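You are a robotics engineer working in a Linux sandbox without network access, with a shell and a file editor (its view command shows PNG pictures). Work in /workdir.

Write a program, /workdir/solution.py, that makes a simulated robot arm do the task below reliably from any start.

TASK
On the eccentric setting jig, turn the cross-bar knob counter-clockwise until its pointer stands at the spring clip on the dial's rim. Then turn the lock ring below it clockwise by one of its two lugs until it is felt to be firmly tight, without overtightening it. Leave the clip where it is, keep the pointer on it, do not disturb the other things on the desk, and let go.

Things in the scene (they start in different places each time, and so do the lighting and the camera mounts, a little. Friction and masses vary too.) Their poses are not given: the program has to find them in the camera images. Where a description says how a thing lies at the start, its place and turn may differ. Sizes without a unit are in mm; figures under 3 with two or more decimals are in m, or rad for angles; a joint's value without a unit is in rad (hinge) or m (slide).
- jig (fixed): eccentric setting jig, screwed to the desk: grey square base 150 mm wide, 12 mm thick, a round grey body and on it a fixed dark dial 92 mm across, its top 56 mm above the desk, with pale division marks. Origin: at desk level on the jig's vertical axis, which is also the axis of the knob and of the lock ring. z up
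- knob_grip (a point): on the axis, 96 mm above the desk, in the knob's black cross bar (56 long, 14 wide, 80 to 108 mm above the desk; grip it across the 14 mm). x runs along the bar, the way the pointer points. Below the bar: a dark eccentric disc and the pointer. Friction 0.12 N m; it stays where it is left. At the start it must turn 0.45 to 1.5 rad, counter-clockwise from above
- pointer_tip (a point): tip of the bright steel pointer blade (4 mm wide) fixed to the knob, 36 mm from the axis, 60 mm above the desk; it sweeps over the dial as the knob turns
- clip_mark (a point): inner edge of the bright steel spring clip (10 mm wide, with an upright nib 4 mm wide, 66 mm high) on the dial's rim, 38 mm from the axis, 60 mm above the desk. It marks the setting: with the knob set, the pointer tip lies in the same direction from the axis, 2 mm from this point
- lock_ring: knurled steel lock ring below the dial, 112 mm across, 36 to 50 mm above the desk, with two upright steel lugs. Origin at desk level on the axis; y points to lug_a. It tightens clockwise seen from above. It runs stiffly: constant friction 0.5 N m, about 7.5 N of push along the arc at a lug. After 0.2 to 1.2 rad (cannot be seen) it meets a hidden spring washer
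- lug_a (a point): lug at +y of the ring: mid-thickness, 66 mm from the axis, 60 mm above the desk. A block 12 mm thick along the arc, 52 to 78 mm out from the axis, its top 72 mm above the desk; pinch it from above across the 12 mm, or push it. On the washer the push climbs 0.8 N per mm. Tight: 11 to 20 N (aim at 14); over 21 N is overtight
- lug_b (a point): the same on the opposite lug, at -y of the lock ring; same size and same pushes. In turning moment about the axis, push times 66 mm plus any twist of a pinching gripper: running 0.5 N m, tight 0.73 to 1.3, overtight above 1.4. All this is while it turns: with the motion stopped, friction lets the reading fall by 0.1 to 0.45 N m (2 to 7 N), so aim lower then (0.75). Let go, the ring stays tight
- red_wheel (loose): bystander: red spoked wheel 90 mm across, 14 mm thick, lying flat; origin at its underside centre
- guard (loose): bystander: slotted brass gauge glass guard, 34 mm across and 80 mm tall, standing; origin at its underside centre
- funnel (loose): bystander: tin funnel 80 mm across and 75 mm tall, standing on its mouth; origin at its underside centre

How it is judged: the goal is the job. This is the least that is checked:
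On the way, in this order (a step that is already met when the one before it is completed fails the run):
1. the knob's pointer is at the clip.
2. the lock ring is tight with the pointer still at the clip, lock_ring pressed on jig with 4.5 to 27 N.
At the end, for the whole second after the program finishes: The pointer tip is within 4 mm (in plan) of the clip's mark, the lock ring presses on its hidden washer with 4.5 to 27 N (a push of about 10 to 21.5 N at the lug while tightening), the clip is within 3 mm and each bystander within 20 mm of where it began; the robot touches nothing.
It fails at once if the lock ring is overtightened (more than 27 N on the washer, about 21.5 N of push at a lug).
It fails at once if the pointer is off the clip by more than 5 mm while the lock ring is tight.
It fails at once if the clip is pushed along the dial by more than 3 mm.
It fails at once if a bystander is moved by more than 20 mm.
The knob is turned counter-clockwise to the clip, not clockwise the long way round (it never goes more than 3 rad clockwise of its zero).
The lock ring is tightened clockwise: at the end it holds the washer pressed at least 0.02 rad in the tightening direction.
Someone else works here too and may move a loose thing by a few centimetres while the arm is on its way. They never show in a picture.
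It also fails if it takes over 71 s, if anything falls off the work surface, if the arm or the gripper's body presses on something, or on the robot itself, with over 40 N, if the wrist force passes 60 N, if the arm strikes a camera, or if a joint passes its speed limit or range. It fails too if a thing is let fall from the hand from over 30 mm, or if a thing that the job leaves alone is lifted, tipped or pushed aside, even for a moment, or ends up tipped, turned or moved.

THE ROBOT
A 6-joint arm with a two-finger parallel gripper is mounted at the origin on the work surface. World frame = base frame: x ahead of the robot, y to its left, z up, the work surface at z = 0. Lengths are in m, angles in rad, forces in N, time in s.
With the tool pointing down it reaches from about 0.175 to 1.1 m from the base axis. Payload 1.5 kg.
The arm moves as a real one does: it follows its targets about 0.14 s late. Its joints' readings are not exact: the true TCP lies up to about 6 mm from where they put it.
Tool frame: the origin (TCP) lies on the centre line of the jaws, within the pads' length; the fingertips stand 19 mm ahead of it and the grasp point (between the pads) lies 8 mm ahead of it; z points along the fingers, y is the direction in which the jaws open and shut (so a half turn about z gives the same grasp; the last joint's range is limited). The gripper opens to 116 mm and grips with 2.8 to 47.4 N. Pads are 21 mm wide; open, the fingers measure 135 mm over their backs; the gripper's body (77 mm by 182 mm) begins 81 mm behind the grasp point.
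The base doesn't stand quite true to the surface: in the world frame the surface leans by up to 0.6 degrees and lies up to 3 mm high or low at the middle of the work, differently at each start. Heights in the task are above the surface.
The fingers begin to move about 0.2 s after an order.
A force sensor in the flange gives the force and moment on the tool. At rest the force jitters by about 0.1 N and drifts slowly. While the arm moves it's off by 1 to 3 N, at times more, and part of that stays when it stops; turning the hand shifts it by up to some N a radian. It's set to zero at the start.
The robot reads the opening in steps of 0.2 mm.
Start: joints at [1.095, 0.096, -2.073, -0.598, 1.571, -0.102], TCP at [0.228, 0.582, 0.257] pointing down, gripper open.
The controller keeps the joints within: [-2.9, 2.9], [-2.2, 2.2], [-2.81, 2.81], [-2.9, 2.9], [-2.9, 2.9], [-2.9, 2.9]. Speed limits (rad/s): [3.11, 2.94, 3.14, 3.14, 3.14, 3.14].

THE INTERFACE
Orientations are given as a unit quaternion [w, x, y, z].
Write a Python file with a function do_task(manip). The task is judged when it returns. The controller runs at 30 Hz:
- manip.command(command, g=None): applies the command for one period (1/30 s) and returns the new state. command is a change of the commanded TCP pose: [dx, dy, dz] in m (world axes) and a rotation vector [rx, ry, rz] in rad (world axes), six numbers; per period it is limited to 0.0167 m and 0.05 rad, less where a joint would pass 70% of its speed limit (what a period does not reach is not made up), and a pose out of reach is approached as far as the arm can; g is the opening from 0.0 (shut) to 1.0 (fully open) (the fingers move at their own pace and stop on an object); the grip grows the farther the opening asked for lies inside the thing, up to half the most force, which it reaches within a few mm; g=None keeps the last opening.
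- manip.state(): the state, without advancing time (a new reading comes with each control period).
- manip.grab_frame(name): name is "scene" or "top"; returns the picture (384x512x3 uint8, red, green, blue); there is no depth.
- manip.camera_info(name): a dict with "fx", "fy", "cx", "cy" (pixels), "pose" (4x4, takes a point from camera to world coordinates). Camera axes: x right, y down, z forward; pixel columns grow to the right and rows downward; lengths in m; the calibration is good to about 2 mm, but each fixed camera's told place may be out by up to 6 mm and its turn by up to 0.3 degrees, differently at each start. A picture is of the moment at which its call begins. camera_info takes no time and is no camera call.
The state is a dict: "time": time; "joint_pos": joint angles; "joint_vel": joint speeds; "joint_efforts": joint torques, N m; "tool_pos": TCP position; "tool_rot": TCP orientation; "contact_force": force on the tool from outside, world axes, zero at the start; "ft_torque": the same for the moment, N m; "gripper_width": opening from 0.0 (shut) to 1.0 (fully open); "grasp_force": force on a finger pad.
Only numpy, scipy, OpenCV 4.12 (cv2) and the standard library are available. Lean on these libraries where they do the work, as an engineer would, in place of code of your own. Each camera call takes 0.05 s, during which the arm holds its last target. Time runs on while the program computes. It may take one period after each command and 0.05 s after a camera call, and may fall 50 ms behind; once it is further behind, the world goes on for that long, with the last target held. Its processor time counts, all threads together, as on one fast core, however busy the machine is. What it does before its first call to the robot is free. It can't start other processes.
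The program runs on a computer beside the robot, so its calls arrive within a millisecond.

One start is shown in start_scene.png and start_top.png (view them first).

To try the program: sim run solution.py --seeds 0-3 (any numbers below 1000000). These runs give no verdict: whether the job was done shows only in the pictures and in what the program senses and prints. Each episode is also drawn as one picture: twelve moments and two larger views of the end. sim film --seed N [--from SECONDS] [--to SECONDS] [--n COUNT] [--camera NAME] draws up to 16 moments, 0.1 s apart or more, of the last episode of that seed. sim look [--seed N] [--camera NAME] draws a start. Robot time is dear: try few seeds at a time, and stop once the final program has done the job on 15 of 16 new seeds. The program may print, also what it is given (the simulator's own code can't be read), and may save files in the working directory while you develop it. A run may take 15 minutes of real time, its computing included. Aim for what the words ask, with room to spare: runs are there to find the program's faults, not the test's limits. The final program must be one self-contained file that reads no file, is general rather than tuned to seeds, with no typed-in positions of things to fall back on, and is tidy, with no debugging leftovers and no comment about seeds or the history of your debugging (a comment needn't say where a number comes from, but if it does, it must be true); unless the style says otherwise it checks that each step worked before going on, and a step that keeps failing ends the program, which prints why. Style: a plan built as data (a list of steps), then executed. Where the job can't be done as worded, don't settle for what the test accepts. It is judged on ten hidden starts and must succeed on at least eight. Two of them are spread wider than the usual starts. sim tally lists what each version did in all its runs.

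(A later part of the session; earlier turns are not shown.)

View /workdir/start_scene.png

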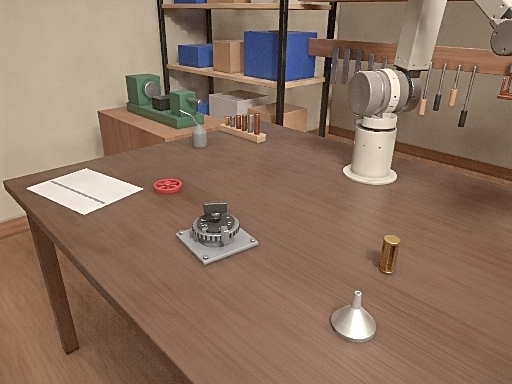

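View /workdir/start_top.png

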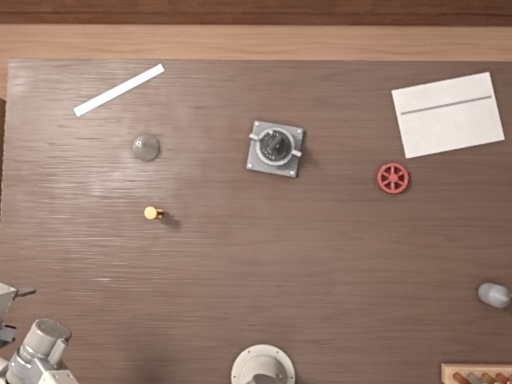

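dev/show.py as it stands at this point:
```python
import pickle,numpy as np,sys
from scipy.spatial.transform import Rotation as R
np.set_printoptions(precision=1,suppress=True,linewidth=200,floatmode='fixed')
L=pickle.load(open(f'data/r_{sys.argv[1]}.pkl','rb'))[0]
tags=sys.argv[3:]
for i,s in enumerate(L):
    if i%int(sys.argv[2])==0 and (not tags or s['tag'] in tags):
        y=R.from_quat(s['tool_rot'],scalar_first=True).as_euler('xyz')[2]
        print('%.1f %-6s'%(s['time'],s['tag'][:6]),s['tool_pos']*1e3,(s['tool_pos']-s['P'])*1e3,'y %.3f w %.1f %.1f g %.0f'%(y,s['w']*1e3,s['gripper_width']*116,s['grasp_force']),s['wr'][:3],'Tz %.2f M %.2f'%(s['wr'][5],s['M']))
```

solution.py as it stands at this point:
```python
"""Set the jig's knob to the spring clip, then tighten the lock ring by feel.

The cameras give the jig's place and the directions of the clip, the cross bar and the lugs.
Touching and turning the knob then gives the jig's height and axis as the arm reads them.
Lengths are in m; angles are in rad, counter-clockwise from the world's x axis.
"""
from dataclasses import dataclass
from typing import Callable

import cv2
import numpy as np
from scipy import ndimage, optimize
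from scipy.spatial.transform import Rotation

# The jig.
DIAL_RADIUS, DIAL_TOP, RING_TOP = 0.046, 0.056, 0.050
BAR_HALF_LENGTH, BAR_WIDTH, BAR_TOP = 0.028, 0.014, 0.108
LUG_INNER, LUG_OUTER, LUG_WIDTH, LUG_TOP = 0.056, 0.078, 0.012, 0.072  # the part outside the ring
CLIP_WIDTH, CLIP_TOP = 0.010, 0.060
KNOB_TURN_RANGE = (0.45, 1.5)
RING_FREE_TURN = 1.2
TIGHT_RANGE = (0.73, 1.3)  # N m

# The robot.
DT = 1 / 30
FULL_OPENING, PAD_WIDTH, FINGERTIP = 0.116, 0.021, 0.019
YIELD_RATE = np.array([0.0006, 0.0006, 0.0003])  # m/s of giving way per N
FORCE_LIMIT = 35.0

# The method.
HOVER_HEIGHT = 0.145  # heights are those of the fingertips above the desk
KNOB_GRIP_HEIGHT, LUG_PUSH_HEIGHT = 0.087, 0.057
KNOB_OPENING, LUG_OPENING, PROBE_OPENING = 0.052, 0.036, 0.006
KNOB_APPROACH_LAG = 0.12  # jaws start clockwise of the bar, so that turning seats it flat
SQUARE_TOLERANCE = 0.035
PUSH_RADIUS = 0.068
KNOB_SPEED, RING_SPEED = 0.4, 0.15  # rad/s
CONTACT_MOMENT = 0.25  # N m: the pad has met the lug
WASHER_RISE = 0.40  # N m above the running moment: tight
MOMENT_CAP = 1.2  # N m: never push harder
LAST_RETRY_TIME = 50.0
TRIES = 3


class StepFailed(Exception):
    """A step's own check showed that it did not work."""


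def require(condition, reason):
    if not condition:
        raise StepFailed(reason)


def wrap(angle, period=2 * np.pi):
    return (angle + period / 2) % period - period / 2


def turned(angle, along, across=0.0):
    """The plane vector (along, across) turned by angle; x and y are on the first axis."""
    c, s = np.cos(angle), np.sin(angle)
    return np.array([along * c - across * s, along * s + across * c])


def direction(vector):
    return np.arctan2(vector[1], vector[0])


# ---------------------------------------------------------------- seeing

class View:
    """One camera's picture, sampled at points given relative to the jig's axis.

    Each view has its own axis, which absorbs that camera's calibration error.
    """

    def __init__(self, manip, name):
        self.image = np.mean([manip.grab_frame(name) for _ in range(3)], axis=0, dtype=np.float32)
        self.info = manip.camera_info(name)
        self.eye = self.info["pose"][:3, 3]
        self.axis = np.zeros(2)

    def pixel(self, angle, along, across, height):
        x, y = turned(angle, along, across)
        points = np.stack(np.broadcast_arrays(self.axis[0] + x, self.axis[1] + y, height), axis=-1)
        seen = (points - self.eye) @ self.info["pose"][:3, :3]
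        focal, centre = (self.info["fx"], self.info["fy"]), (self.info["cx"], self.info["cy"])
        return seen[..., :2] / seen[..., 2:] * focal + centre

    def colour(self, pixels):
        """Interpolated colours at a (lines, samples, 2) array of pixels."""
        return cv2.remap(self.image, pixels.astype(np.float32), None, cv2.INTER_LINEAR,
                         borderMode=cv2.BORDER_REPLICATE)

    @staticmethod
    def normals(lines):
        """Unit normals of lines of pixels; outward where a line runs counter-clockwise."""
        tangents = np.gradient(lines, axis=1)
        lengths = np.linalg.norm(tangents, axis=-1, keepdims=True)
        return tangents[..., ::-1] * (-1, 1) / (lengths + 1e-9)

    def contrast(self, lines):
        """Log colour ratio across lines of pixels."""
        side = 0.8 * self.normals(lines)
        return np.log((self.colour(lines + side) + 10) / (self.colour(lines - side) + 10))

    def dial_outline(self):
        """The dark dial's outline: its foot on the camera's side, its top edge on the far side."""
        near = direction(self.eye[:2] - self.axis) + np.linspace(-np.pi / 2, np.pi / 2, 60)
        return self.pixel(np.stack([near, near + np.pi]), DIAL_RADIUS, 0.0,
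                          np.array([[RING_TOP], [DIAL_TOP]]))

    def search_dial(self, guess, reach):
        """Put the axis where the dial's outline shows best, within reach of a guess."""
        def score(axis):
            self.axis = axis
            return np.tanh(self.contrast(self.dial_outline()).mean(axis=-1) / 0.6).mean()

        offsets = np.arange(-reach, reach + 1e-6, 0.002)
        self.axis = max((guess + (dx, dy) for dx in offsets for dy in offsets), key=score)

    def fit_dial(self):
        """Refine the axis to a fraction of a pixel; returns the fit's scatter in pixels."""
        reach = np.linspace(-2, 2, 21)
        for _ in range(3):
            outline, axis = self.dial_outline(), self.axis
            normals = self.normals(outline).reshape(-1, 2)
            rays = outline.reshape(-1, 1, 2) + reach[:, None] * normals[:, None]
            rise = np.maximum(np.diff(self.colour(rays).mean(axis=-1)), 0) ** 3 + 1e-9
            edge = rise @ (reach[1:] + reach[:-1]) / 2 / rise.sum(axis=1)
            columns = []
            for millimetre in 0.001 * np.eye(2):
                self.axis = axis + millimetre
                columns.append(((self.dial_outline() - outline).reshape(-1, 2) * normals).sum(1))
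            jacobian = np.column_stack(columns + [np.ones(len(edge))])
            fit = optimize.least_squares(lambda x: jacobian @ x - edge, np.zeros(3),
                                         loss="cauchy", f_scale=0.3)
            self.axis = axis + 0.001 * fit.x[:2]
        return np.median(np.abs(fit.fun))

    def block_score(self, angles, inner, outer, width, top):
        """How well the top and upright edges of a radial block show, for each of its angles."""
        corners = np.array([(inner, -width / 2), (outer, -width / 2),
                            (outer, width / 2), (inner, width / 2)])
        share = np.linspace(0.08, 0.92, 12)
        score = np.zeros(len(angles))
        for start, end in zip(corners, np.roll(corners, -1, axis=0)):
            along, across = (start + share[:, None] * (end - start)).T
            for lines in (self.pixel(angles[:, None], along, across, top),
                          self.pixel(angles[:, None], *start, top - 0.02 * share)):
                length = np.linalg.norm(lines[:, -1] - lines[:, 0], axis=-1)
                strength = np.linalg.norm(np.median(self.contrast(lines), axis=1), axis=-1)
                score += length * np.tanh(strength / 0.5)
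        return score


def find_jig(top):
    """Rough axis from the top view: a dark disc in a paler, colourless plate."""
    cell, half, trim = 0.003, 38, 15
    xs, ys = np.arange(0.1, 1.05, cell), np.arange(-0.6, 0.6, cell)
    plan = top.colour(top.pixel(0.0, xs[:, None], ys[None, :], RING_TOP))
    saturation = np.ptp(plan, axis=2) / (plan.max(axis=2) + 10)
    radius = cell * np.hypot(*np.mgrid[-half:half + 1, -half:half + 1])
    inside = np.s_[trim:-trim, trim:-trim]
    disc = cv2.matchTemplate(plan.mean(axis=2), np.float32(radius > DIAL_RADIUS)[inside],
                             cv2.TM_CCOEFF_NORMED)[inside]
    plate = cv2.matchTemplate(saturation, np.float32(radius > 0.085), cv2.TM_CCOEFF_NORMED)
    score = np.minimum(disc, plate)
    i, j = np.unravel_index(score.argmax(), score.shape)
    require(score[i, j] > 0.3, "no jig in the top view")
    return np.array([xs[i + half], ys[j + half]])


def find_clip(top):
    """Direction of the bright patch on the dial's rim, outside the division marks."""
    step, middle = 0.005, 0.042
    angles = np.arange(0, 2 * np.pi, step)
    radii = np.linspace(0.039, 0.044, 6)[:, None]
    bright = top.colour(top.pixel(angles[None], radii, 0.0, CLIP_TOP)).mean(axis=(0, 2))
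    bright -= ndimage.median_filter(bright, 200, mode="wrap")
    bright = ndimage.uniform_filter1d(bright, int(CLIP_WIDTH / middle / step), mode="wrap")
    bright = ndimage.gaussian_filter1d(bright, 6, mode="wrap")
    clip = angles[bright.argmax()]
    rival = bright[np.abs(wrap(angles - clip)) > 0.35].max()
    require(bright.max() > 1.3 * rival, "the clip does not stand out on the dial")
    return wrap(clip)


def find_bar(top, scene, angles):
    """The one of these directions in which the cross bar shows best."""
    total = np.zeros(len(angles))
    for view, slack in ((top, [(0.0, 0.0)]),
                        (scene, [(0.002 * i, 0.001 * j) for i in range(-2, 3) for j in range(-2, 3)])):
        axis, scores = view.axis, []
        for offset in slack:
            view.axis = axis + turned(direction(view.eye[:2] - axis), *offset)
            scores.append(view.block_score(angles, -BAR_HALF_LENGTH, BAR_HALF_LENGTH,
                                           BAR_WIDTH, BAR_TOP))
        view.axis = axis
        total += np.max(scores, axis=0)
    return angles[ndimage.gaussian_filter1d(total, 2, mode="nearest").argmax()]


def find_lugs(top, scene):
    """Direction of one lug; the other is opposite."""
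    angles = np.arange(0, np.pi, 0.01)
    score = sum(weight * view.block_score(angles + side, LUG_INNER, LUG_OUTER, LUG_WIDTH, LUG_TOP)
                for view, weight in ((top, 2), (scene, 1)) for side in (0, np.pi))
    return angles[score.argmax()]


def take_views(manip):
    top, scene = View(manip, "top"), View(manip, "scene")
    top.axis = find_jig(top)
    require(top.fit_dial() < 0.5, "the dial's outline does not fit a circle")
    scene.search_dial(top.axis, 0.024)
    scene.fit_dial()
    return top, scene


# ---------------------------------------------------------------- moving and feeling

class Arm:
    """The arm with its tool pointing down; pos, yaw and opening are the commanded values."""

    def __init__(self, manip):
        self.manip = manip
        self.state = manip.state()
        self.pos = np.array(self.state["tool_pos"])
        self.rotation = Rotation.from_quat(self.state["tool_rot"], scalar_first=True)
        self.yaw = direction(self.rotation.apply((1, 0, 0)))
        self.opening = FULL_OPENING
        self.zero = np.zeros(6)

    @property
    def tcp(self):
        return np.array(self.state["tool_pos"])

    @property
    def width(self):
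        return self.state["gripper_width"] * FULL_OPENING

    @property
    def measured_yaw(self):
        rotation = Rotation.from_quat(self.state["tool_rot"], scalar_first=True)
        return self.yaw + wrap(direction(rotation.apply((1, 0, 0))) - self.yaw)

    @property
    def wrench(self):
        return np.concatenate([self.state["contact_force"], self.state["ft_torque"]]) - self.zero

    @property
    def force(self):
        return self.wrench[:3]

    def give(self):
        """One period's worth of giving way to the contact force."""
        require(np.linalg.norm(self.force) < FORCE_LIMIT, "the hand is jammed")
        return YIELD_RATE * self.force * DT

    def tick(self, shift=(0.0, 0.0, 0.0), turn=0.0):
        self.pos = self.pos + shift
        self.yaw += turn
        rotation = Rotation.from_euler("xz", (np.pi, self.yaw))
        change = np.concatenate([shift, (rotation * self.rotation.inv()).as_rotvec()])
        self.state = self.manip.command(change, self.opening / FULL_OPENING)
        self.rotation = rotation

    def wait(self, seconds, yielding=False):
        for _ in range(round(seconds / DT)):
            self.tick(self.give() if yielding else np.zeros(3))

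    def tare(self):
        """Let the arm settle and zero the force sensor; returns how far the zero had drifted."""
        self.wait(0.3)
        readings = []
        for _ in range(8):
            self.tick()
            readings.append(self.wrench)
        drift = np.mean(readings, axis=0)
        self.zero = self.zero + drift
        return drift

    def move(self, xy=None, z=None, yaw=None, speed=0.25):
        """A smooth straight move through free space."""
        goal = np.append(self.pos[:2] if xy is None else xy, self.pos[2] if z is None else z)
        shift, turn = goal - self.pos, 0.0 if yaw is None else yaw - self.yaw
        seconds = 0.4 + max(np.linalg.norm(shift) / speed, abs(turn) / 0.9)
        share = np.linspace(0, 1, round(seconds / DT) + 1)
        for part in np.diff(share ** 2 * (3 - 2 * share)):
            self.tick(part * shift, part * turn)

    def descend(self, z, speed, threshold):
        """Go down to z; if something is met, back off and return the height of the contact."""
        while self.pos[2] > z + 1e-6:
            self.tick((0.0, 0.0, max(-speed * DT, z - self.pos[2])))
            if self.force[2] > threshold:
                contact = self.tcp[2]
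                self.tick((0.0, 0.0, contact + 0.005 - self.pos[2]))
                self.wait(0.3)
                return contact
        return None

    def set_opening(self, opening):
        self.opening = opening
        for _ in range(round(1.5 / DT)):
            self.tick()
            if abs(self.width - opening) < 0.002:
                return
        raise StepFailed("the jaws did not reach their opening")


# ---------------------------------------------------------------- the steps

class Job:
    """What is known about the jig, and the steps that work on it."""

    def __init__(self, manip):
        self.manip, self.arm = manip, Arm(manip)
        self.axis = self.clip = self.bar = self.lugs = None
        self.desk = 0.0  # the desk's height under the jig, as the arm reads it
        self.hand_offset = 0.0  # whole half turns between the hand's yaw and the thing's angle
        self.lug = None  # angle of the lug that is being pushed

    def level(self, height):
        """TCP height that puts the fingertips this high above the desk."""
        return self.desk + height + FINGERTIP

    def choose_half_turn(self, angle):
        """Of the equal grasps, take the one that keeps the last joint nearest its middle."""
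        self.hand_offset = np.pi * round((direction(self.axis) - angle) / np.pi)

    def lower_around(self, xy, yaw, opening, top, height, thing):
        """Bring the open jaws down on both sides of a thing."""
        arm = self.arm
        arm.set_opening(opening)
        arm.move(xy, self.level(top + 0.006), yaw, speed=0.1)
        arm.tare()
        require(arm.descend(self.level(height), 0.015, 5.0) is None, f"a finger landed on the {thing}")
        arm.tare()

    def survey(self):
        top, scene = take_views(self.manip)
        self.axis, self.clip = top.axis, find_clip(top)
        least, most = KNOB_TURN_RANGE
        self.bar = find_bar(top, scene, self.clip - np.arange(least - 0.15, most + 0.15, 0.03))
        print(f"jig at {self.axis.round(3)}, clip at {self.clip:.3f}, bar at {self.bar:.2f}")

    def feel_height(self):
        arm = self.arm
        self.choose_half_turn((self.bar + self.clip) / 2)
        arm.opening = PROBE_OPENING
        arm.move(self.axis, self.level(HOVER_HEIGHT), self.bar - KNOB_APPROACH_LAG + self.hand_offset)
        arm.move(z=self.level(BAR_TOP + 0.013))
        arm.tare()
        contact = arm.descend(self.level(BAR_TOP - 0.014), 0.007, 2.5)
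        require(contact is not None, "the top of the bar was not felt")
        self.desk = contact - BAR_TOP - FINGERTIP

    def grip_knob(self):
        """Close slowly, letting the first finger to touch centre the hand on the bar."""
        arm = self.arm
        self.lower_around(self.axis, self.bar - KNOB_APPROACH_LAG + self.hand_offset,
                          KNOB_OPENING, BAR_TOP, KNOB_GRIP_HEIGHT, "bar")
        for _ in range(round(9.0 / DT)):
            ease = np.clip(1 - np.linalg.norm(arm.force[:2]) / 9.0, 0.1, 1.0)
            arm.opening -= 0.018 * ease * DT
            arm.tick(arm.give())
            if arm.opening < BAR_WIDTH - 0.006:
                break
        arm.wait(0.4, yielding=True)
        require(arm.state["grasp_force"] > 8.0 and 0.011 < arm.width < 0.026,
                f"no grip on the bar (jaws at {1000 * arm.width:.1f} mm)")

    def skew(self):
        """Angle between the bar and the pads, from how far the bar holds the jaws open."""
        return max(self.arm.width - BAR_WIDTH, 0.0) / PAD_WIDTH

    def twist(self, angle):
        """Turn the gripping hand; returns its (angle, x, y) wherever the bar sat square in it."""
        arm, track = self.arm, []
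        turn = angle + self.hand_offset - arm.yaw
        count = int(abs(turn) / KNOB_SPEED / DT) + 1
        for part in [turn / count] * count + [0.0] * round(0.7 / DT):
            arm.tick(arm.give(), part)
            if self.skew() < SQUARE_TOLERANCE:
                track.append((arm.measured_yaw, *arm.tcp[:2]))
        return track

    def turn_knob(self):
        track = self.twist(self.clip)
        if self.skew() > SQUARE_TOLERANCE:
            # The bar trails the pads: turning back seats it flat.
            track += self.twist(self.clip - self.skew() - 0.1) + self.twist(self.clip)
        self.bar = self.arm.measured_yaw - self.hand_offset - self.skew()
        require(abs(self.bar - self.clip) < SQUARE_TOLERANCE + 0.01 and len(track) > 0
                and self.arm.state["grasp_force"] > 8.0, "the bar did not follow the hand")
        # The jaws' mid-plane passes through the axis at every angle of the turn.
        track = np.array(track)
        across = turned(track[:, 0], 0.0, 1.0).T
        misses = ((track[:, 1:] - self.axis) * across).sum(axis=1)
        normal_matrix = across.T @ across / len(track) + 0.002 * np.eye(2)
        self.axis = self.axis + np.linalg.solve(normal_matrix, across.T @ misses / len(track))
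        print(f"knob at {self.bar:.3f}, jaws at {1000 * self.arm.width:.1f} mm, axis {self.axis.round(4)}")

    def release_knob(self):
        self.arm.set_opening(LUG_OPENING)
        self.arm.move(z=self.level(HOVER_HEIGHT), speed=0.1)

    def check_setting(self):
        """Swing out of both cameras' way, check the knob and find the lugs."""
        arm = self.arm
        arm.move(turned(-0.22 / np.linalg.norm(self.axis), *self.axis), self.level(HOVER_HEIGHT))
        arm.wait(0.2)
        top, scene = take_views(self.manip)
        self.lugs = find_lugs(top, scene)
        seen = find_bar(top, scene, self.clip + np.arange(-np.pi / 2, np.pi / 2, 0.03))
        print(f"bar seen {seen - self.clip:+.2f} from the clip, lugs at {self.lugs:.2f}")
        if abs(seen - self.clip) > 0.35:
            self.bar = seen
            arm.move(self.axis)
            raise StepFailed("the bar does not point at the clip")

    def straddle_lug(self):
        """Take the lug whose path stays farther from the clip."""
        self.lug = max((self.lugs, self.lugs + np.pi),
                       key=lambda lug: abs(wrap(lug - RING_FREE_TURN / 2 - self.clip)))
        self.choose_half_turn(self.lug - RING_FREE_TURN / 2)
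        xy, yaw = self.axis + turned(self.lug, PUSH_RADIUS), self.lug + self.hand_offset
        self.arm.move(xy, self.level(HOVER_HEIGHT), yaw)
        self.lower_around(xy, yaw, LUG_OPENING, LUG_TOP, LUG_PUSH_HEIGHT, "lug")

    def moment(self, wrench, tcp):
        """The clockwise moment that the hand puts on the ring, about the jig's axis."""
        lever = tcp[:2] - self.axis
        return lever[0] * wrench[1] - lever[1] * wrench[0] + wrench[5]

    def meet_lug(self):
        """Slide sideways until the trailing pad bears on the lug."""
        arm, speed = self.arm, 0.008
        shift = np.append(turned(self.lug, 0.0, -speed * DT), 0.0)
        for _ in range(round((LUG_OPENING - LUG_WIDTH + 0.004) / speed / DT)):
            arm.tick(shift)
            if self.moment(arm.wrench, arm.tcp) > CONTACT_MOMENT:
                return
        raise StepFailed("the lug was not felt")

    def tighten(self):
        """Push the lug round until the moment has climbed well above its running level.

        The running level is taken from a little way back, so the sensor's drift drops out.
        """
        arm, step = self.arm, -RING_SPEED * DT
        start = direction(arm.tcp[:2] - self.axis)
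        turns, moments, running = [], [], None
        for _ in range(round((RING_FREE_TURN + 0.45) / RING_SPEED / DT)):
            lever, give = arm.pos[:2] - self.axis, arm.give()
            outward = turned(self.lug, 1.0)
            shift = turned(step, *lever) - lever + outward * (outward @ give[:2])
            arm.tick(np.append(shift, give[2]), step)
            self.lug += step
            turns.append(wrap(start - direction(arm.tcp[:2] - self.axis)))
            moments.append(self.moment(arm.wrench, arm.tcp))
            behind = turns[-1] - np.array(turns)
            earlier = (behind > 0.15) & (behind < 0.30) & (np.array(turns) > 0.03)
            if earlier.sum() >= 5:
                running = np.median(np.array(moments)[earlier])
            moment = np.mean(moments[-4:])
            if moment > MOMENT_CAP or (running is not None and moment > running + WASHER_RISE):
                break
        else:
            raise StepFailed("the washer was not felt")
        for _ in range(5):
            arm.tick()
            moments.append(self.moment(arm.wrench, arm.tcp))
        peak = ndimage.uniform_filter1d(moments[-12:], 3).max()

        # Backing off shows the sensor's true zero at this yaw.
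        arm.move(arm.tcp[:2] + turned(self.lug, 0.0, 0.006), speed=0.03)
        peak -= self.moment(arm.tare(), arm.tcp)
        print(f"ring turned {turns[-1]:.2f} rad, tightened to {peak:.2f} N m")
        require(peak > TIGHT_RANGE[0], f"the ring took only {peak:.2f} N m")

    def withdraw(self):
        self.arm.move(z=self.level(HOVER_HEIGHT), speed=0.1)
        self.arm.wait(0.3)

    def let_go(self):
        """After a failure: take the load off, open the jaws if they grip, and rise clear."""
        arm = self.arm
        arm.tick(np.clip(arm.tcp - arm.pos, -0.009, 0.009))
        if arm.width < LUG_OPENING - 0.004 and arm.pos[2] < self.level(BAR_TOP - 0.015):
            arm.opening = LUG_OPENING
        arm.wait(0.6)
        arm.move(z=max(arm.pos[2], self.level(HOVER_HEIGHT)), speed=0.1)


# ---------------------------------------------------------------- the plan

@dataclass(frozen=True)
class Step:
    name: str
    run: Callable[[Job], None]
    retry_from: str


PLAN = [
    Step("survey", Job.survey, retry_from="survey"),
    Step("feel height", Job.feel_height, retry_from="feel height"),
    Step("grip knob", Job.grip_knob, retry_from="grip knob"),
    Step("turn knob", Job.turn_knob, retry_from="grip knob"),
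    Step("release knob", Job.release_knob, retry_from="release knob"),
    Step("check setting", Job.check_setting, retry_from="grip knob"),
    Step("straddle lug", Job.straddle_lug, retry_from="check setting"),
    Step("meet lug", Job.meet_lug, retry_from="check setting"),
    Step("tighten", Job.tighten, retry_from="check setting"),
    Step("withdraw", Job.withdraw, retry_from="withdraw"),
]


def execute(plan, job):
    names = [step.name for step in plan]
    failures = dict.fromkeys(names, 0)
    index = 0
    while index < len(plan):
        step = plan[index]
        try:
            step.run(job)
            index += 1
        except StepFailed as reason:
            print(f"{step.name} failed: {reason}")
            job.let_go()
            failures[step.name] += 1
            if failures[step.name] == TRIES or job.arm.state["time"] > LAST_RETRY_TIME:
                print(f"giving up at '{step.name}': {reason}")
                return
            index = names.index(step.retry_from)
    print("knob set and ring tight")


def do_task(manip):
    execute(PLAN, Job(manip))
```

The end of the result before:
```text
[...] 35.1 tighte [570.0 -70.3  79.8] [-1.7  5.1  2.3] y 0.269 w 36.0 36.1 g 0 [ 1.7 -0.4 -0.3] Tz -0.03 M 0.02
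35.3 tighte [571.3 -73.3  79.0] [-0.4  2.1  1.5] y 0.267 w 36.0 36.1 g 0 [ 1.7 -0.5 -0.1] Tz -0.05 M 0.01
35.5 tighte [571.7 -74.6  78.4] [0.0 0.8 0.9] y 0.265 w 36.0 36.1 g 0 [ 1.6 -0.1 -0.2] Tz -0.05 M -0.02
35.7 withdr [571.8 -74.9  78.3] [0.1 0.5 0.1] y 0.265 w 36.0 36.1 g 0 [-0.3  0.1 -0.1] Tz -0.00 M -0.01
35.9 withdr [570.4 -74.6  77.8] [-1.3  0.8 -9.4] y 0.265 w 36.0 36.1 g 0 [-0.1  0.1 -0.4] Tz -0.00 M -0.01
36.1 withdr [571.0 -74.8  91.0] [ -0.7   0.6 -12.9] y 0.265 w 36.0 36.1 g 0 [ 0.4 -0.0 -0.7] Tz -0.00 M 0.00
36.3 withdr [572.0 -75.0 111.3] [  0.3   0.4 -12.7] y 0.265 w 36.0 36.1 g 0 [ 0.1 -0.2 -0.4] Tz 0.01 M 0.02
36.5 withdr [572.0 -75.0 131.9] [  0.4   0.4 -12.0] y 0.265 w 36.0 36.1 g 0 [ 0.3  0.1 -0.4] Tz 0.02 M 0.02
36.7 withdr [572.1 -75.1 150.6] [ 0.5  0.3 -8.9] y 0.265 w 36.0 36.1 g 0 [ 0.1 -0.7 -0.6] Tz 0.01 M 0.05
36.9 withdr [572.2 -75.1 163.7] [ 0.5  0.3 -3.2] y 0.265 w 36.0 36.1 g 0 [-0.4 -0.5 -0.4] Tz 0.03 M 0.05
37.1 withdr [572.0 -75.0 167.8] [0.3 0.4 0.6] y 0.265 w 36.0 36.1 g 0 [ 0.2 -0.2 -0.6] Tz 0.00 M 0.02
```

```bash
cd /workdir; cat > dev/after.py <<'E'
import sys,pickle,numpy as np,cv2;sys.path.insert(0,'.')
from solution import *
class M:
    def __init__(s,F,I):s.F=list(F);s.I=I
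    def grab_frame(s,n):return s.F.pop(0)[1]
    def camera_info(s,n):return s.I[n]
T_=[]
for k in sys.argv[1:]:
    L,F,I,J=pickle.load(open(f'data/r_{k}.pkl','rb'))
    T,S=take_views(M(F[6:12],I));c=J['clip']
    u=S.pixel(0.,0.,0.,.066).round().astype(int)
    a=cv2.resize(S.image[u[1]-22:u[1]+20,u[0]-24:u[0]+24],(384,336),interpolation=cv2.INTER_CUBIC)
    s=np.linspace(.06,-.06,336);b=T.colour(T.pixel(c,s[:,None],s[None,60:-60],.06))
    b[:12,107:109]=(0,255,0)
    im=np.hstack([a*min(2,110/np.median(a)),b]).clip(0,255).astype(np.uint8);cv2.putText(im,k,(3,18),0,.6,(255,255,0));T_.append(im)
while len(T_)%3:T_.append(T_[0]*0)
cv2.imwrite('z.png',np.vstack([np.hstack(T_[i:i+3]) for i in range(0,len(T_),3)])[...,::-1])
E
python3 dev/after.py 393
```

View /workdir/z.png

View /workdir/pics/film_18_5.png

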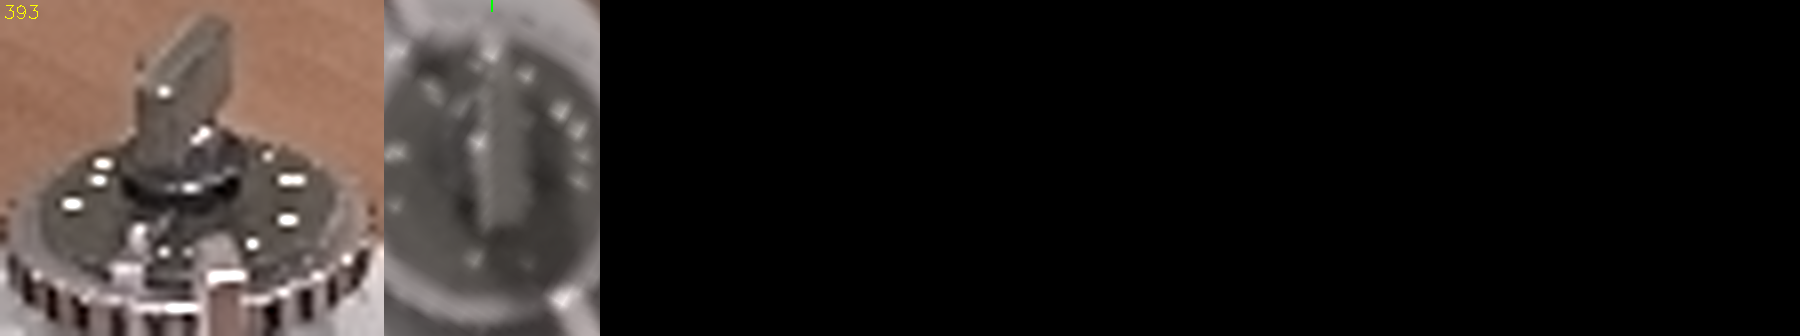

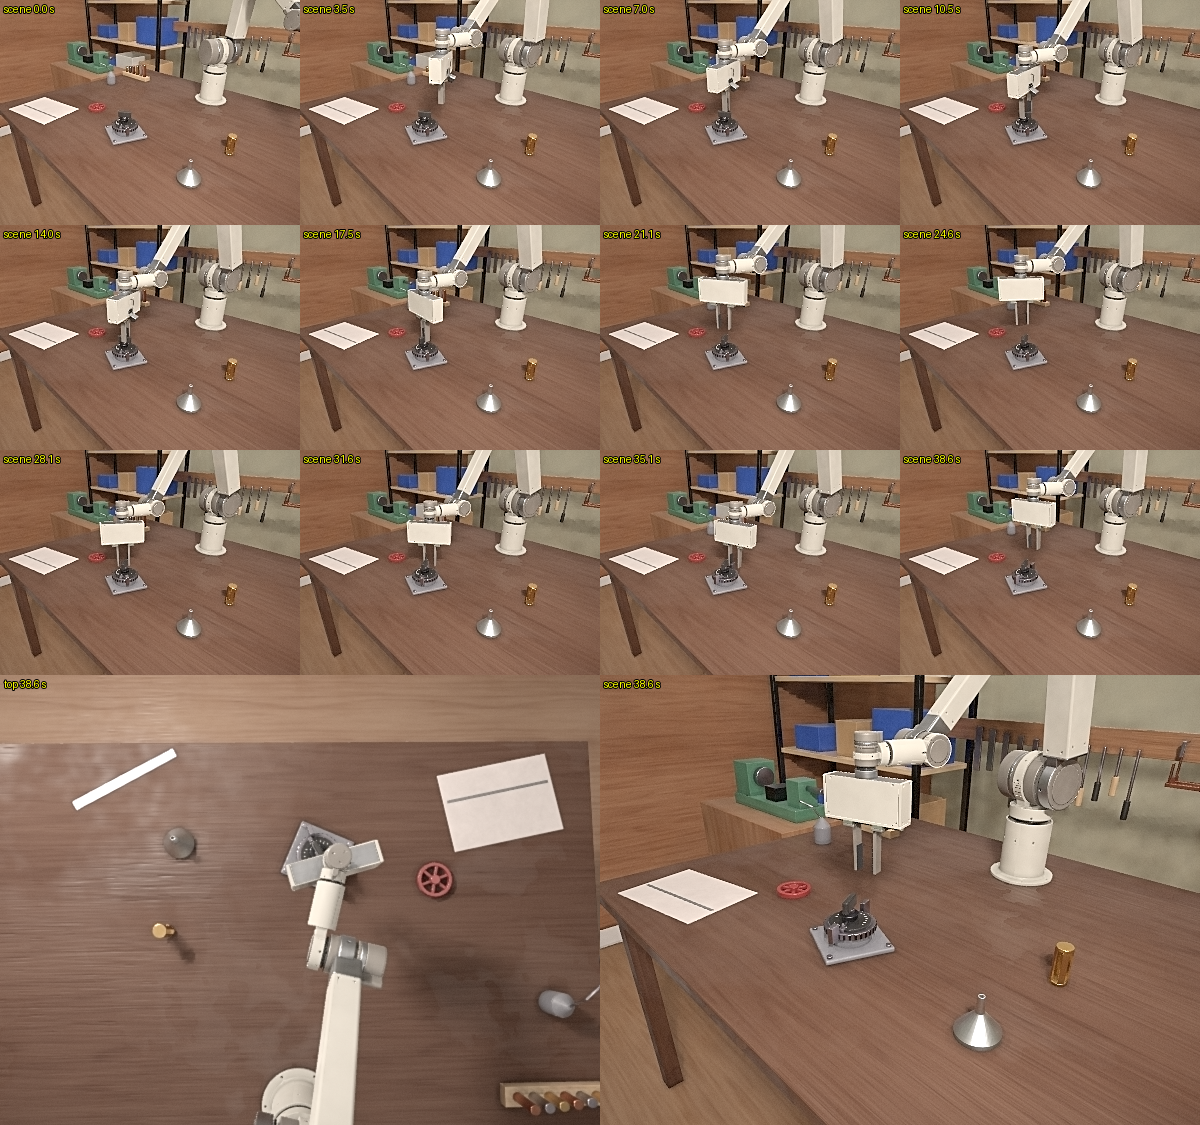

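```bash
cd /workdir; python3 - <<'E'
s=open('solution.py').read()
def rep(a,b):
    global s
    assert s.count(a)==1,a
    s=s.replace(a,b)
rep("YIELD_RATE = np.array([0.0006, 0.0006, 0.0003])  # m/s of giving way per N",
"# Giving way, in m/s per N: away from the base, sideways and up. The arm is softest sideways.\nYIELD_RATE = np.array([0.00028, 0.0008, 0.0002])")
rep("        return YIELD_RATE * self.force * DT","""        axes = Rotation.from_euler("z", direction(self.pos))
        return axes.apply(YIELD_RATE * axes.apply(self.force, inverse=True)) * DT""")
rep("= 0.052, 0.036, 0.006","= 0.060, 0.036, 0.006")
rep("WASHER_RISE = 0.40","WASHER_RISE = 0.35")
rep("MOMENT_CAP = 1.2  # N m: never push harder","MOMENT_CAP = 1.15  # N m: stop here in any case")
rep("LAST_RETRY_TIME = 50.0\n","TIME_LIMIT = 71.0\n")
rep("SQUARE_TOLERANCE = 0.035\n","SQUARE_TOLERANCE = 0.035  # bar against pads, by the jaws' opening\nSEEN_TOLERANCE = 0.35  # bar against clip, by the cameras\n")
rep("TIGHT_RANGE = (0.73, 1.3)  # N m","TIGHT_RANGE = (0.73, 1.3)  # N m")
rep("round(9.0 / DT)","round(12.0 / DT)")
rep("0.018 * ease","0.013 * ease")
rep('''        """Put the axis where the dial's outline shows best, within reach of a guess."""''','''        """The best showing of the dial's outline within reach of a guess: (score, axis)."""''')
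rep("""        self.axis = max((guess + (dx, dy) for dx in offsets for dy in offsets), key=score)""",
"""        best = max((guess + (dx, dy) for dx in offsets for dy in offsets), key=score)
        return score(best), best""")
rep("""    i, j = np.unravel_index(score.argmax(), score.shape)
    require(score[i, j] > 0.3, "no jig in the top view")
    return np.array([xs[i + half], ys[j + half]])
""","""    peaks = np.argwhere(score == ndimage.maximum_filter(score, 31))
    candidates = []
    for i, j in sorted(peaks, key=lambda peak: -score[tuple(peak)])[:4]:
        outline, axis = top.search_dial(np.array([xs[i + half], ys[j + half]]), 0.004)
        candidates.append((score[i, j] + outline, axis))
    best, axis = max(candidates, key=lambda candidate: candidate[0])
    require(best > 0.7, "no jig in the top view")
    return axis
""")
rep("    scene.search_dial(top.axis, 0.024)\n","    _, scene.axis = scene.search_dial(top.axis, 0.024)\n")
a=s.index("    def survey(self):");b=s.index("    def feel_height")
s=s[:a]+'''    def look(self):
        """Take both views, first swinging out of the cameras' way if the arm is at the jig."""
        if self.axis is not None:
            self.arm.move(turned(-0.22 / np.linalg.norm(self.axis), *self.axis),
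                          self.level(HOVER_HEIGHT))
            self.arm.wait(0.2)
        return take_views(self.manip)

    def survey(self):
        top, scene = self.look()
        least, most = KNOB_TURN_RANGE
        if self.axis is not None:  # a retry: the knob may have been turned
            least = -0.6
        self.clip, self.axis = find_clip(top), top.axis
        self.bar = find_bar(top, scene, self.clip - np.arange(least - 0.15, most + 0.15, 0.03))
        print(f"jig at {self.axis.round(3)}, clip at {self.clip:.3f}, bar at {self.bar:.2f}")

'''+s[b:]
rep("        self.axis = self.clip = self.bar = self.lugs = None\n","        self.axis = None\n        self.clip = self.bar = self.lugs = None  # directions from the axis\n")
a=s.index("    def check_setting(self):");b=s.index("    def straddle_lug")
s=s[:a]+'''    def check_setting(self):
        """See that the knob stands at the clip, and where the lugs are."""
        top, scene = self.look()
        self.lugs = find_lugs(top, scene)
        off = find_bar(top, scene, self.clip + np.arange(-np.pi / 2, np.pi / 2, 0.03)) - self.clip
        print(f"bar seen {off:+.2f} from the clip, lugs at {self.lugs:.2f}")
        require(abs(off) < SEEN_TOLERANCE, "the bar does not point at the clip")

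'''+s[b:]
rep("""        self.arm.move(z=self.level(HOVER_HEIGHT), speed=0.1)
        self.arm.wait(0.3)
""","""        self.arm.move(z=self.level(HOVER_HEIGHT), speed=0.1)
""")
rep("""        print(f"ring turned {turns[-1]:.2f} rad, tightened to {peak:.2f} N m")
        require(peak > TIGHT_RANGE[0], f"the ring took only {peak:.2f} N m")
""","""        print(f"ring turned {turns[-1]:.2f} rad, tightened to {peak:.2f} N m")
        require(peak > TIGHT_RANGE[0], f"the ring took only {peak:.2f} N m")
        self.tightness = peak
""")
rep("        self.lug = None  # angle of the lug that is being pushed\n","        self.lug = None  # angle of the lug that is being pushed\n        self.tightness = None\n")
rep('''    def let_go(self):''','''    def check_result(self):
        require(self.tightness < TIGHT_RANGE[1], "the ring is too tight")
        self.check_setting()

    def let_go(self):''')
a=s.index("@dataclass(frozen=True)");b=s.index("def do_task")
s=s[:a]+'''@dataclass(frozen=True)
class Step:
    name: str
    run: Callable[[Job], None]
    seconds: float  # time allowed for it when judging whether a retry still fits
    retry_from: Optional[str]  # None: nothing can put a failure right


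PLAN = [
    Step("survey", Job.survey, 2.5, "survey"),
    Step("feel height", Job.feel_height, 5.0, "survey"),
    Step("grip knob", Job.grip_knob, 9.0, "survey"),
    Step("turn knob", Job.turn_knob, 4.0, "survey"),
    Step("release knob", Job.release_knob, 1.5, "release knob"),
    Step("check setting", Job.check_setting, 2.5, "survey"),
    Step("find lugs", Job.find_lugs, 0.5, "find lugs"),
    Step("straddle lug", Job.straddle_lug, 5.5, "find lugs"),
    Step("meet lug", Job.meet_lug, 2.0, "find lugs"),
    Step("tighten", Job.tighten, 10.0, "find lugs"),
    Step("withdraw", Job.withdraw, 1.5, None),
    Step("check result", Job.check_result, 2.5, None),
]


def execute(plan, job):
    """Run the steps in order, going back after a failure while tries and time remain."""
    names = [step.name for step in plan]
    failures = dict.fromkeys(names, 0)
    index = 0
    while index < len(plan):
        step = plan[index]
        try:
            step.run(job)
            index += 1
        except StepFailed as reason:
            print(f"{step.name} failed: {reason}")
            job.let_go()
            failures[step.name] += 1
            if step.retry_from is None or failures[step.name] == TRIES:
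                print(f"giving up at '{step.name}'")
                return
            index = names.index(step.retry_from)
            if job.arm.state["time"] + sum(later.seconds for later in plan[index:]) > TIME_LIMIT:
                print(f"giving up at '{step.name}': no time for another try")
                return
    print("knob set and ring tight")


'''+s[b:]
rep("import Callable","import Callable, Optional")
rep('''        """See that the knob stands at the clip, and where the lugs are."""
        top, scene = self.look()
        self.lugs = find_lugs(top, scene)
''','''        top, scene = self.look()
''')
rep(''' from the clip, lugs at {self.lugs:.2f}")''',''' from the clip")''')
rep('''    def straddle_lug(self):
        """Take the lug whose path stays farther from the clip."""
        self.lug = max((self.lugs, self.lugs + np.pi),
                       key=lambda lug: abs(wrap(lug - RING_FREE_TURN / 2 - self.clip)))
''','''    def choose_lug(self):
        """Take the lug whose path stays farther from the clip."""
        first = find_lugs(*self.look())
        self.lug = max((first, first + np.pi),
                       key=lambda lug: abs(wrap(lug - RING_FREE_TURN / 2 - self.clip)))
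        print(f"lug at {self.lug:.2f}")

    def straddle_lug(self):
''')
s=s.replace('"find lugs"','"choose lug"').replace('Job.find_lugs, 0.5','Job.choose_lug, 1.5')
rep("self.clip = self.bar = self.lugs = None","self.clip = self.bar = self.lug = None")
rep("        self.lug = None  # angle of the lug that is being pushed\n","")
open('solution.py','w').write(s)
E
sed 's/    best, axis = max(candidates.*/&\n    print(sorted(round(float(c[0]),2) for c in candidates),end=" ")/' solution.py > dev/sol_dbg.py; sed 's/from solution/from sol_dbg/' dev/off.py > dev/off2.py; python3 dev/off2.py
cat solution.py dev/tail.py > dev/logged.py; sim run dev/logged.py --seeds 0-3
```

```text
[0.24, 0.24, 0.37, 1.1] 0 [ 0.6211 -0.0724] 0.09 -0.01 0.55 0.77
[0.33, 0.36, 0.38, 1.07] 1 [0.5601 0.0068] 0.83 -0.02 1.72 0.75
[0.34, 0.38, 0.49, 1.28] 2 [0.4756 0.0523] 0.69 -0.05 1.33 0.65
[0.24, 0.34, 0.52, 1.1] 3 [ 0.6322 -0.0583] 0.51 -0.09 1.0 0.57
[0.25, 0.3, 0.36, 1.2] 4 [0.626  0.1068] 0.565 0.05 1.16 0.51
[0.28, 0.33, 0.37, 1.27] 5 [ 0.4566 -0.0252] 0.5 0.02 1.44 0.5
[0.25, 0.34, 0.4, 1.28] 6 [ 0.583  -0.0771] 0.265 -0.08 1.3 0.52
[0.26, 0.27, 0.29, 1.04] 7 [0.5681 0.0162] -0.073 -0.01 0.73 0.67
[0.28, 0.29, 0.32, 1.31] 8 [0.4805 0.0069] 0.69 0.0 1.49 0.69
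[0.29, 0.29, 0.33, 1.19] 9 [ 0.5654 -0.0148] 0.945 -0.03 1.74 0.8
[0.32, 0.35, 0.38, 1.21] 10 [ 0.5155 -0.0543] -0.098 -0.01 0.57 0.83
[0.34, 0.35, 0.38, 1.19] 11 [ 0.5136 -0.119 ] 0.705 -0.21 1.18 0.8
[0.32, 0.32, 0.33, 1.27] 12 [0.6107 0.1314] 0.775 0.02 1.49 0.83
[0.26, 0.26, 0.35, 1.29] 13 [0.606  0.1268] 0.79 0.0 1.37 0.81
[0.22, 0.23, 0.26, 1.11] 14 [0.5166 0.1069] 0.185 0.07 0.66 0.79
[0.29, 0.34, 0.35, 1.18] 15 [0.6458 0.0789] 1.12 -0.09 1.77 0.8
seed 0: ran (39.68 s, 0.64 s of it while the program computed)
  peaks (forces smoothed over 0.04 s; joint_speed as a share of its limit): {'wrist_N': 17.9, 'joint_speed': 0.21}
  printed:
    jig at [ 0.621 -0.072], clip at 0.090, bar at -1.14
    knob at 0.087, jaws at 13.8 mm, axis [ 0.6189 -0.0749]
    bar seen +0.02 from the clip
    lug at 3.70
    ring turned 0.41 rad, tightened to 0.87 N m
    bar seen +0.02 from the clip
    knob set and ring tight
    key 754 desk 0.0066
seed 1: ran (42.29 s, 0.79 s of it while the program computed)
  peaks (forces smoothed over 0.04 s; joint_speed as a share of its limit): {'wrist_N': 15.81, 'joint_speed': 0.21}
  printed:
    jig at [0.56  0.007], clip at 0.830, bar at 0.11
    knob at 0.828, jaws at 14.0 mm, axis [ 0.5681 -0.0036]
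    bar seen -0.04 from the clip
    lug at 4.86
    ring turned 0.81 rad, tightened to 0.92 N m
    bar seen -0.01 from the clip
    knob set and ring tight
    key 527 desk 0.0036
seed 2: ran (41.01 s, 1.07 s of it while the program computed)
  peaks (forces smoothed over 0.04 s; joint_speed as a share of its limit): {'wrist_N': 21.47, 'joint_speed': 0.22}
  printed:
    jig at [0.476 0.052], clip at 0.690, bar at -0.57
    knob at 0.686, jaws at 13.8 mm, axis [0.4724 0.0502]
    bar seen -0.04 from the clip
    lug at 4.46
    ring turned 0.60 rad, tightened to 0.94 N m
    bar seen -0.04 from the clip
    knob set and ring tight
    key 929 desk 0.0032
seed 3: ran (42.42 s, 0.72 s of it while the program computed)
  peaks (forces smoothed over 0.04 s; joint_speed as a share of its limit): {'wrist_N': 16.55, 'joint_speed': 0.24}
  printed:
    jig at [ 0.457 -0.025], clip at 0.500, bar at -0.13
    knob at 0.503, jaws at 13.8 mm, axis [ 0.4584 -0.0232]
    bar seen +0.02 from the clip
    lug at 4.58
    ring turned 0.90 rad, tightened to 0.92 N m
    bar seen +0.02 from the clip
    knob set and ring tight
    key 391 desk 0.0005
seed 0 drawn, picture: /workdir/pics/film_22_0.png
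seed 1 drawn, picture: /workdir/pics/film_22_1.png
seed 2 drawn, picture: /workdir/pics/film_22_2.png
seed 3 drawn, picture: /workdir/pics/film_22_3.png
4 run
```

```bash
cd /workdir; cat > dev/after.py <<'E'
import sys,pickle,numpy as np,cv2;sys.path.insert(0,'.')
from solution import *
class M:
    def __init__(s,F,I):s.F=list(F);s.I=I
    def grab_frame(s,n):return s.F.pop(0)[1]
    def camera_info(s,n):return s.I[n]
T_=[]
for k in sys.argv[1:]:
    L,F,I,J=pickle.load(open(f'data/r_{k}.pkl','rb'))
    c=J['clip'];tiles=[]
    for fr in (F[6:12],F[-6:]):
        T,S=take_views(M(fr,I))
        u=S.pixel(c,.03,0.,.06).round().astype(int)
        a=cv2.resize(S.image[u[1]-15:u[1]+10,u[0]-13:u[0]+13],(260,250),interpolation=cv2.INTER_CUBIC)
        tiles.append(a*min(3,100/np.median(a)))
    c2=find_clip(T)
    t=[s for s in L if s['tag']=='tighten'];g=np.full((250,200,3),255,np.uint8)
    an=np.unwrap([direction(s['tool_pos'][:2]-J['axis']) for s in t]);m=np.array([s['M'] for s in t])
    for y in(.5,.73,1.3):cv2.line(g,(0,int(249-y*180)),(200,int(249-y*180)),(200,200,200))
    cv2.polylines(g,[np.c_[(an[0]-an)*135+3,249-m*180].astype(np.int32)],False,(0,0,200))
    lugend=wrap(find_lugs(T,S)-J['lug'],np.pi)
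    pk={tag:round(max(np.linalg.norm(s['wr'][:3]) for s in L if s['tag']==tag)) for tag in('feel_height','grip_knob','turn_knob','tighten')}
    print(k,'clip end-start %.3f'%(c2-c),'lug seen - hand yaw %.2f'%lugend,pk)
    im=np.hstack(tiles+[g]).clip(0,255).astype(np.uint8);cv2.putText(im,k,(3,18),0,.6,(255,255,0));T_.append(im)
while len(T_)%2:T_.append(T_[0]*0)
cv2.imwrite('z.png',np.vstack([np.hstack(T_[i:i+2]) for i in range(0,len(T_),2)])[...,::-1])
E
python3 dev/after.py 754 527 929 391; python3 dev/show.py 527 8 grip_knob turn_knob release_knob | tail -42
```

View /workdir/z.png

```text
754 clip end-start -0.005 lug seen - hand yaw 0.03 {'feel_height': 14, 'grip_knob': 20, 'turn_knob': 17, 'tighten': 15}
527 clip end-start -0.010 lug seen - hand yaw 0.10 {'feel_height': 19, 'grip_knob': 11, 'turn_knob': 16, 'tighten': 12}
929 clip end-start 0.010 lug seen - hand yaw 0.08 {'feel_height': 22, 'grip_knob': 21, 'turn_knob': 19, 'tighten': 14}
391 clip end-start 0.005 lug seen - hand yaw 0.07 {'feel_height': 11, 'grip_knob': 12, 'turn_knob': 18, 'tighten': 14}
10.2 grip_k [560.2   7.1 110.7] [0.1 0.3 1.0] y -0.010 w 60.0 60.0 g 0 [-0.1 -0.2  0.5] Tz -0.00 M -0.00
10.4 grip_k [560.3   7.1 110.4] [0.2 0.3 0.7] y -0.010 w 60.0 60.0 g 0 [0.2 0.1 0.3] Tz -0.00 M -0.00
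10.7 grip_k [560.3   7.1 110.4] [0.2 0.2 0.7] y -0.010 w 58.7 60.0 g 0 [-0.0  0.1  0.2] Tz -0.00 M -0.00
11.0 grip_k [560.3   7.1 110.4] [0.2 0.3 0.7] y -0.010 w 55.3 58.3 g 0 [-0.2 -0.2 -0.0] Tz -0.00 M -0.00
11.2 grip_k [560.3   7.0 110.4] [0.2 0.3 0.7] y -0.010 w 51.9 54.9 g 0 [ 0.2 -0.0  0.0] Tz 0.01 M 0.01
11.5 grip_k [560.2   7.0 110.4] [0.2 0.3 0.7] y -0.010 w 48.5 51.5 g 0 [ 0.3  0.0 -0.0] Tz -0.01 M -0.01
11.8 grip_k [560.3   7.1 110.4] [0.2 0.3 0.7] y -0.010 w 45.1 48.0 g 0 [ 0.0 -0.0 -0.2] Tz 0.00 M 0.00
12.0 grip_k [560.3   7.1 110.4] [0.2 0.3 0.7] y -0.010 w 41.7 44.6 g 0 [ 0.2 -0.4 -0.2] Tz 0.00 M 0.00
12.3 grip_k [560.3   7.1 110.4] [0.2 0.3 0.7] y -0.010 w 38.3 41.2 g 0 [ 0.1 -0.1 -0.2] Tz 0.00 M 0.00
12.6 grip_k [560.2   6.5 110.4] [ 0.1 -0.0  0.7] y -0.010 w 35.2 38.0 g 2 [ 0.4 -3.3 -1.0] Tz 0.05 M 0.05
12.8 grip_k [560.0   5.8 110.3] [-0.0  0.7  0.7] y -0.010 w 34.3 35.0 g 4 [-3.4 -7.9 -0.6] Tz 0.03 M 0.03
13.1 grip_k [559.9   5.8 110.2] [0.1 2.4 0.5] y -0.009 w 34.0 34.4 g 4 [-4.9 -8.7  3.6] Tz 0.03 M 0.03
13.4 grip_k [559.8   5.5 110.1] [0.3 3.5 0.3] y -0.006 w 33.1 34.0 g 2 [-1.3 -2.9  3.1] Tz 0.03 M 0.03
13.6 grip_k [559.4   3.8 109.7] [-0.0  2.1 -0.2] y -0.008 w 30.2 32.8 g 0 [-0.0  0.1  0.0] Tz 0.00 M 0.00
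13.9 grip_k [559.1   2.4 109.5] [-0.3  0.6 -0.4] y -0.010 w 26.9 29.7 g 0 [ 0.2  0.7 -0.4] Tz 0.01 M 0.01
14.2 grip_k [559.1   1.7 109.5] [-0.4  0.1 -0.4] y -0.011 w 24.1 26.5 g 3 [-0.1 -4.9 -1.1] Tz 0.08 M 0.09
14.4 grip_k [559.0   0.5 109.6] [-0.4  0.2 -0.1] y -0.011 w 22.9 24.1 g 2 [-1.3 -4.9 -4.8] Tz 0.06 M 0.06
14.7 grip_k [559.0  -0.1 109.6] [-0.2  0.4  0.2] y -0.011 w 21.1 22.7 g 3 [-1.7 -4.9 -4.2] Tz 0.06 M 0.05
15.0 grip_k [559.0  -1.0 109.6] [-0.1  0.5  0.4] y -0.010 w 19.6 21.0 g 2 [-2.3 -3.9 -3.7] Tz 0.04 M 0.02
15.2 grip_k [559.0  -1.8 109.6] [-0.1  0.6  0.5] y -0.010 w 17.8 19.5 g 2 [-1.2 -4.7 -3.5] Tz 0.06 M 0.06
15.5 grip_k [558.9  -2.7 109.6] [-0.0  0.7  0.7] y -0.010 w 16.1 17.6 g 2 [-0.7 -4.3 -3.3] Tz 0.04 M 0.04
15.8 grip_k [558.9  -3.5 109.6] [0.1 0.7 0.9] y -0.010 w 14.3 15.9 g 2 [-1.9 -3.8 -4.0] Tz 0.03 M 0.02
16.0 grip_k [558.9  -3.8 109.6] [0.2 1.1 1.1] y -0.010 w 12.4 14.5 g 23 [-1.8 -2.1 -3.2] Tz 0.10 M 0.09
16.3 grip_k [558.9  -3.9 109.6] [0.4 1.1 1.2] y -0.009 w 9.9 14.5 g 23 [-2.6  1.2 -2.2] Tz 0.09 M 0.06
16.6 grip_k [558.9  -3.9 109.6] [0.6 0.7 1.4] y -0.009 w 7.8 14.5 g 23 [-1.0  1.8 -3.2] Tz 0.09 M 0.08
16.8 grip_k [558.9  -3.9 109.6] [0.6 0.4 1.6] y -0.009 w 7.8 14.5 g 23 [-0.8  2.3 -3.4] Tz 0.09 M 0.08
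17.1 turn_k [559.0  -3.9 109.6] [ 0.7 -0.4  1.8] y 0.010 w 7.8 14.2 g 23 [ 2.4  3.9 -6.7] Tz 0.05 M 0.08
17.4 turn_k [559.1  -4.5 109.6] [ 0.3 -1.6  2.4] y 0.103 w 7.8 13.8 g 24 [  5.6   1.0 -10.4] Tz -0.12 M -0.06
17.6 turn_k [559.2  -5.3 109.6] [ 0.5 -2.1  2.4] y 0.207 w 7.8 13.8 g 24 [-0.0 -4.6 -1.1] Tz -0.17 M -0.17
17.9 turn_k [559.4  -6.2 109.6] [ 0.5 -1.2  2.6] y 0.314 w 7.8 13.8 g 24 [  4.2 -10.6  -3.5] Tz -0.20 M -0.13
18.2 turn_k [559.7  -7.2 109.6] [ 0.5 -0.9  2.7] y 0.419 w 7.8 13.8 g 24 [ 6.0 -5.2 -2.0] Tz -0.16 M -0.08
18.4 turn_k [560.1  -8.1 109.6] [ 0.3 -0.7  2.8] y 0.525 w 7.8 13.8 g 24 [10.1 -5.0 -1.4] Tz -0.17 M -0.02
18.7 turn_k [560.6  -9.0 109.6] [-0.1 -0.6  2.8] y 0.630 w 7.8 14.0 g 24 [14.1 -4.9 -0.1] Tz -0.19 M 0.03
19.0 turn_k [561.3  -9.8 109.6] [-0.2 -0.6  2.7] y 0.735 w 7.8 14.0 g 24 [ 9.9 -4.2  2.8] Tz -0.18 M -0.03
19.2 turn_k [561.9 -10.4 109.5] [-0.3 -0.4  2.6] y 0.819 w 7.8 14.0 g 24 [ 8.0 -2.9  3.7] Tz -0.15 M -0.02
19.5 turn_k [562.0 -10.5 109.5] [-0.5 -0.1  2.2] y 0.829 w 7.8 14.0 g 24 [ 2.3 -1.2  8.7] Tz -0.09 M -0.06
19.8 turn_k [562.0 -10.5 109.5] [-0.7  0.0  1.7] y 0.829 w 7.8 14.0 g 24 [ 1.9 -0.5  9.1] Tz -0.09 M -0.05
20.0 releas [561.4 -10.4 109.0] [-1.3  0.1  1.2] y 0.830 w 36.0 18.3 g 0 [ 2.2 -0.3 -1.3] Tz 0.02 M 0.04
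20.3 releas [561.8  -9.9 108.4] [-0.9  0.6 -1.1] y 0.830 w 36.0 35.9 g 0 [ 3.2 -0.1 -0.6] Tz 0.03 M 0.05
20.6 releas [561.1 -10.1 113.3] [ -1.5   0.4 -12.8] y 0.830 w 36.0 36.1 g 0 [ 3.1 -0.3 -0.6] Tz 0.04 M 0.06
20.8 releas [563.0 -10.4 138.6] [  0.3   0.1 -10.9] y 0.830 w 36.0 36.1 g 0 [ 3.0 -0.9 -0.7] Tz 0.03 M 0.05
21.1 releas [563.2 -10.4 160.3] [ 0.5  0.1 -5.7] y 0.830 w 36.0 36.1 g 0 [ 2.8 -0.6 -0.1] Tz 0.03 M 0.06
```

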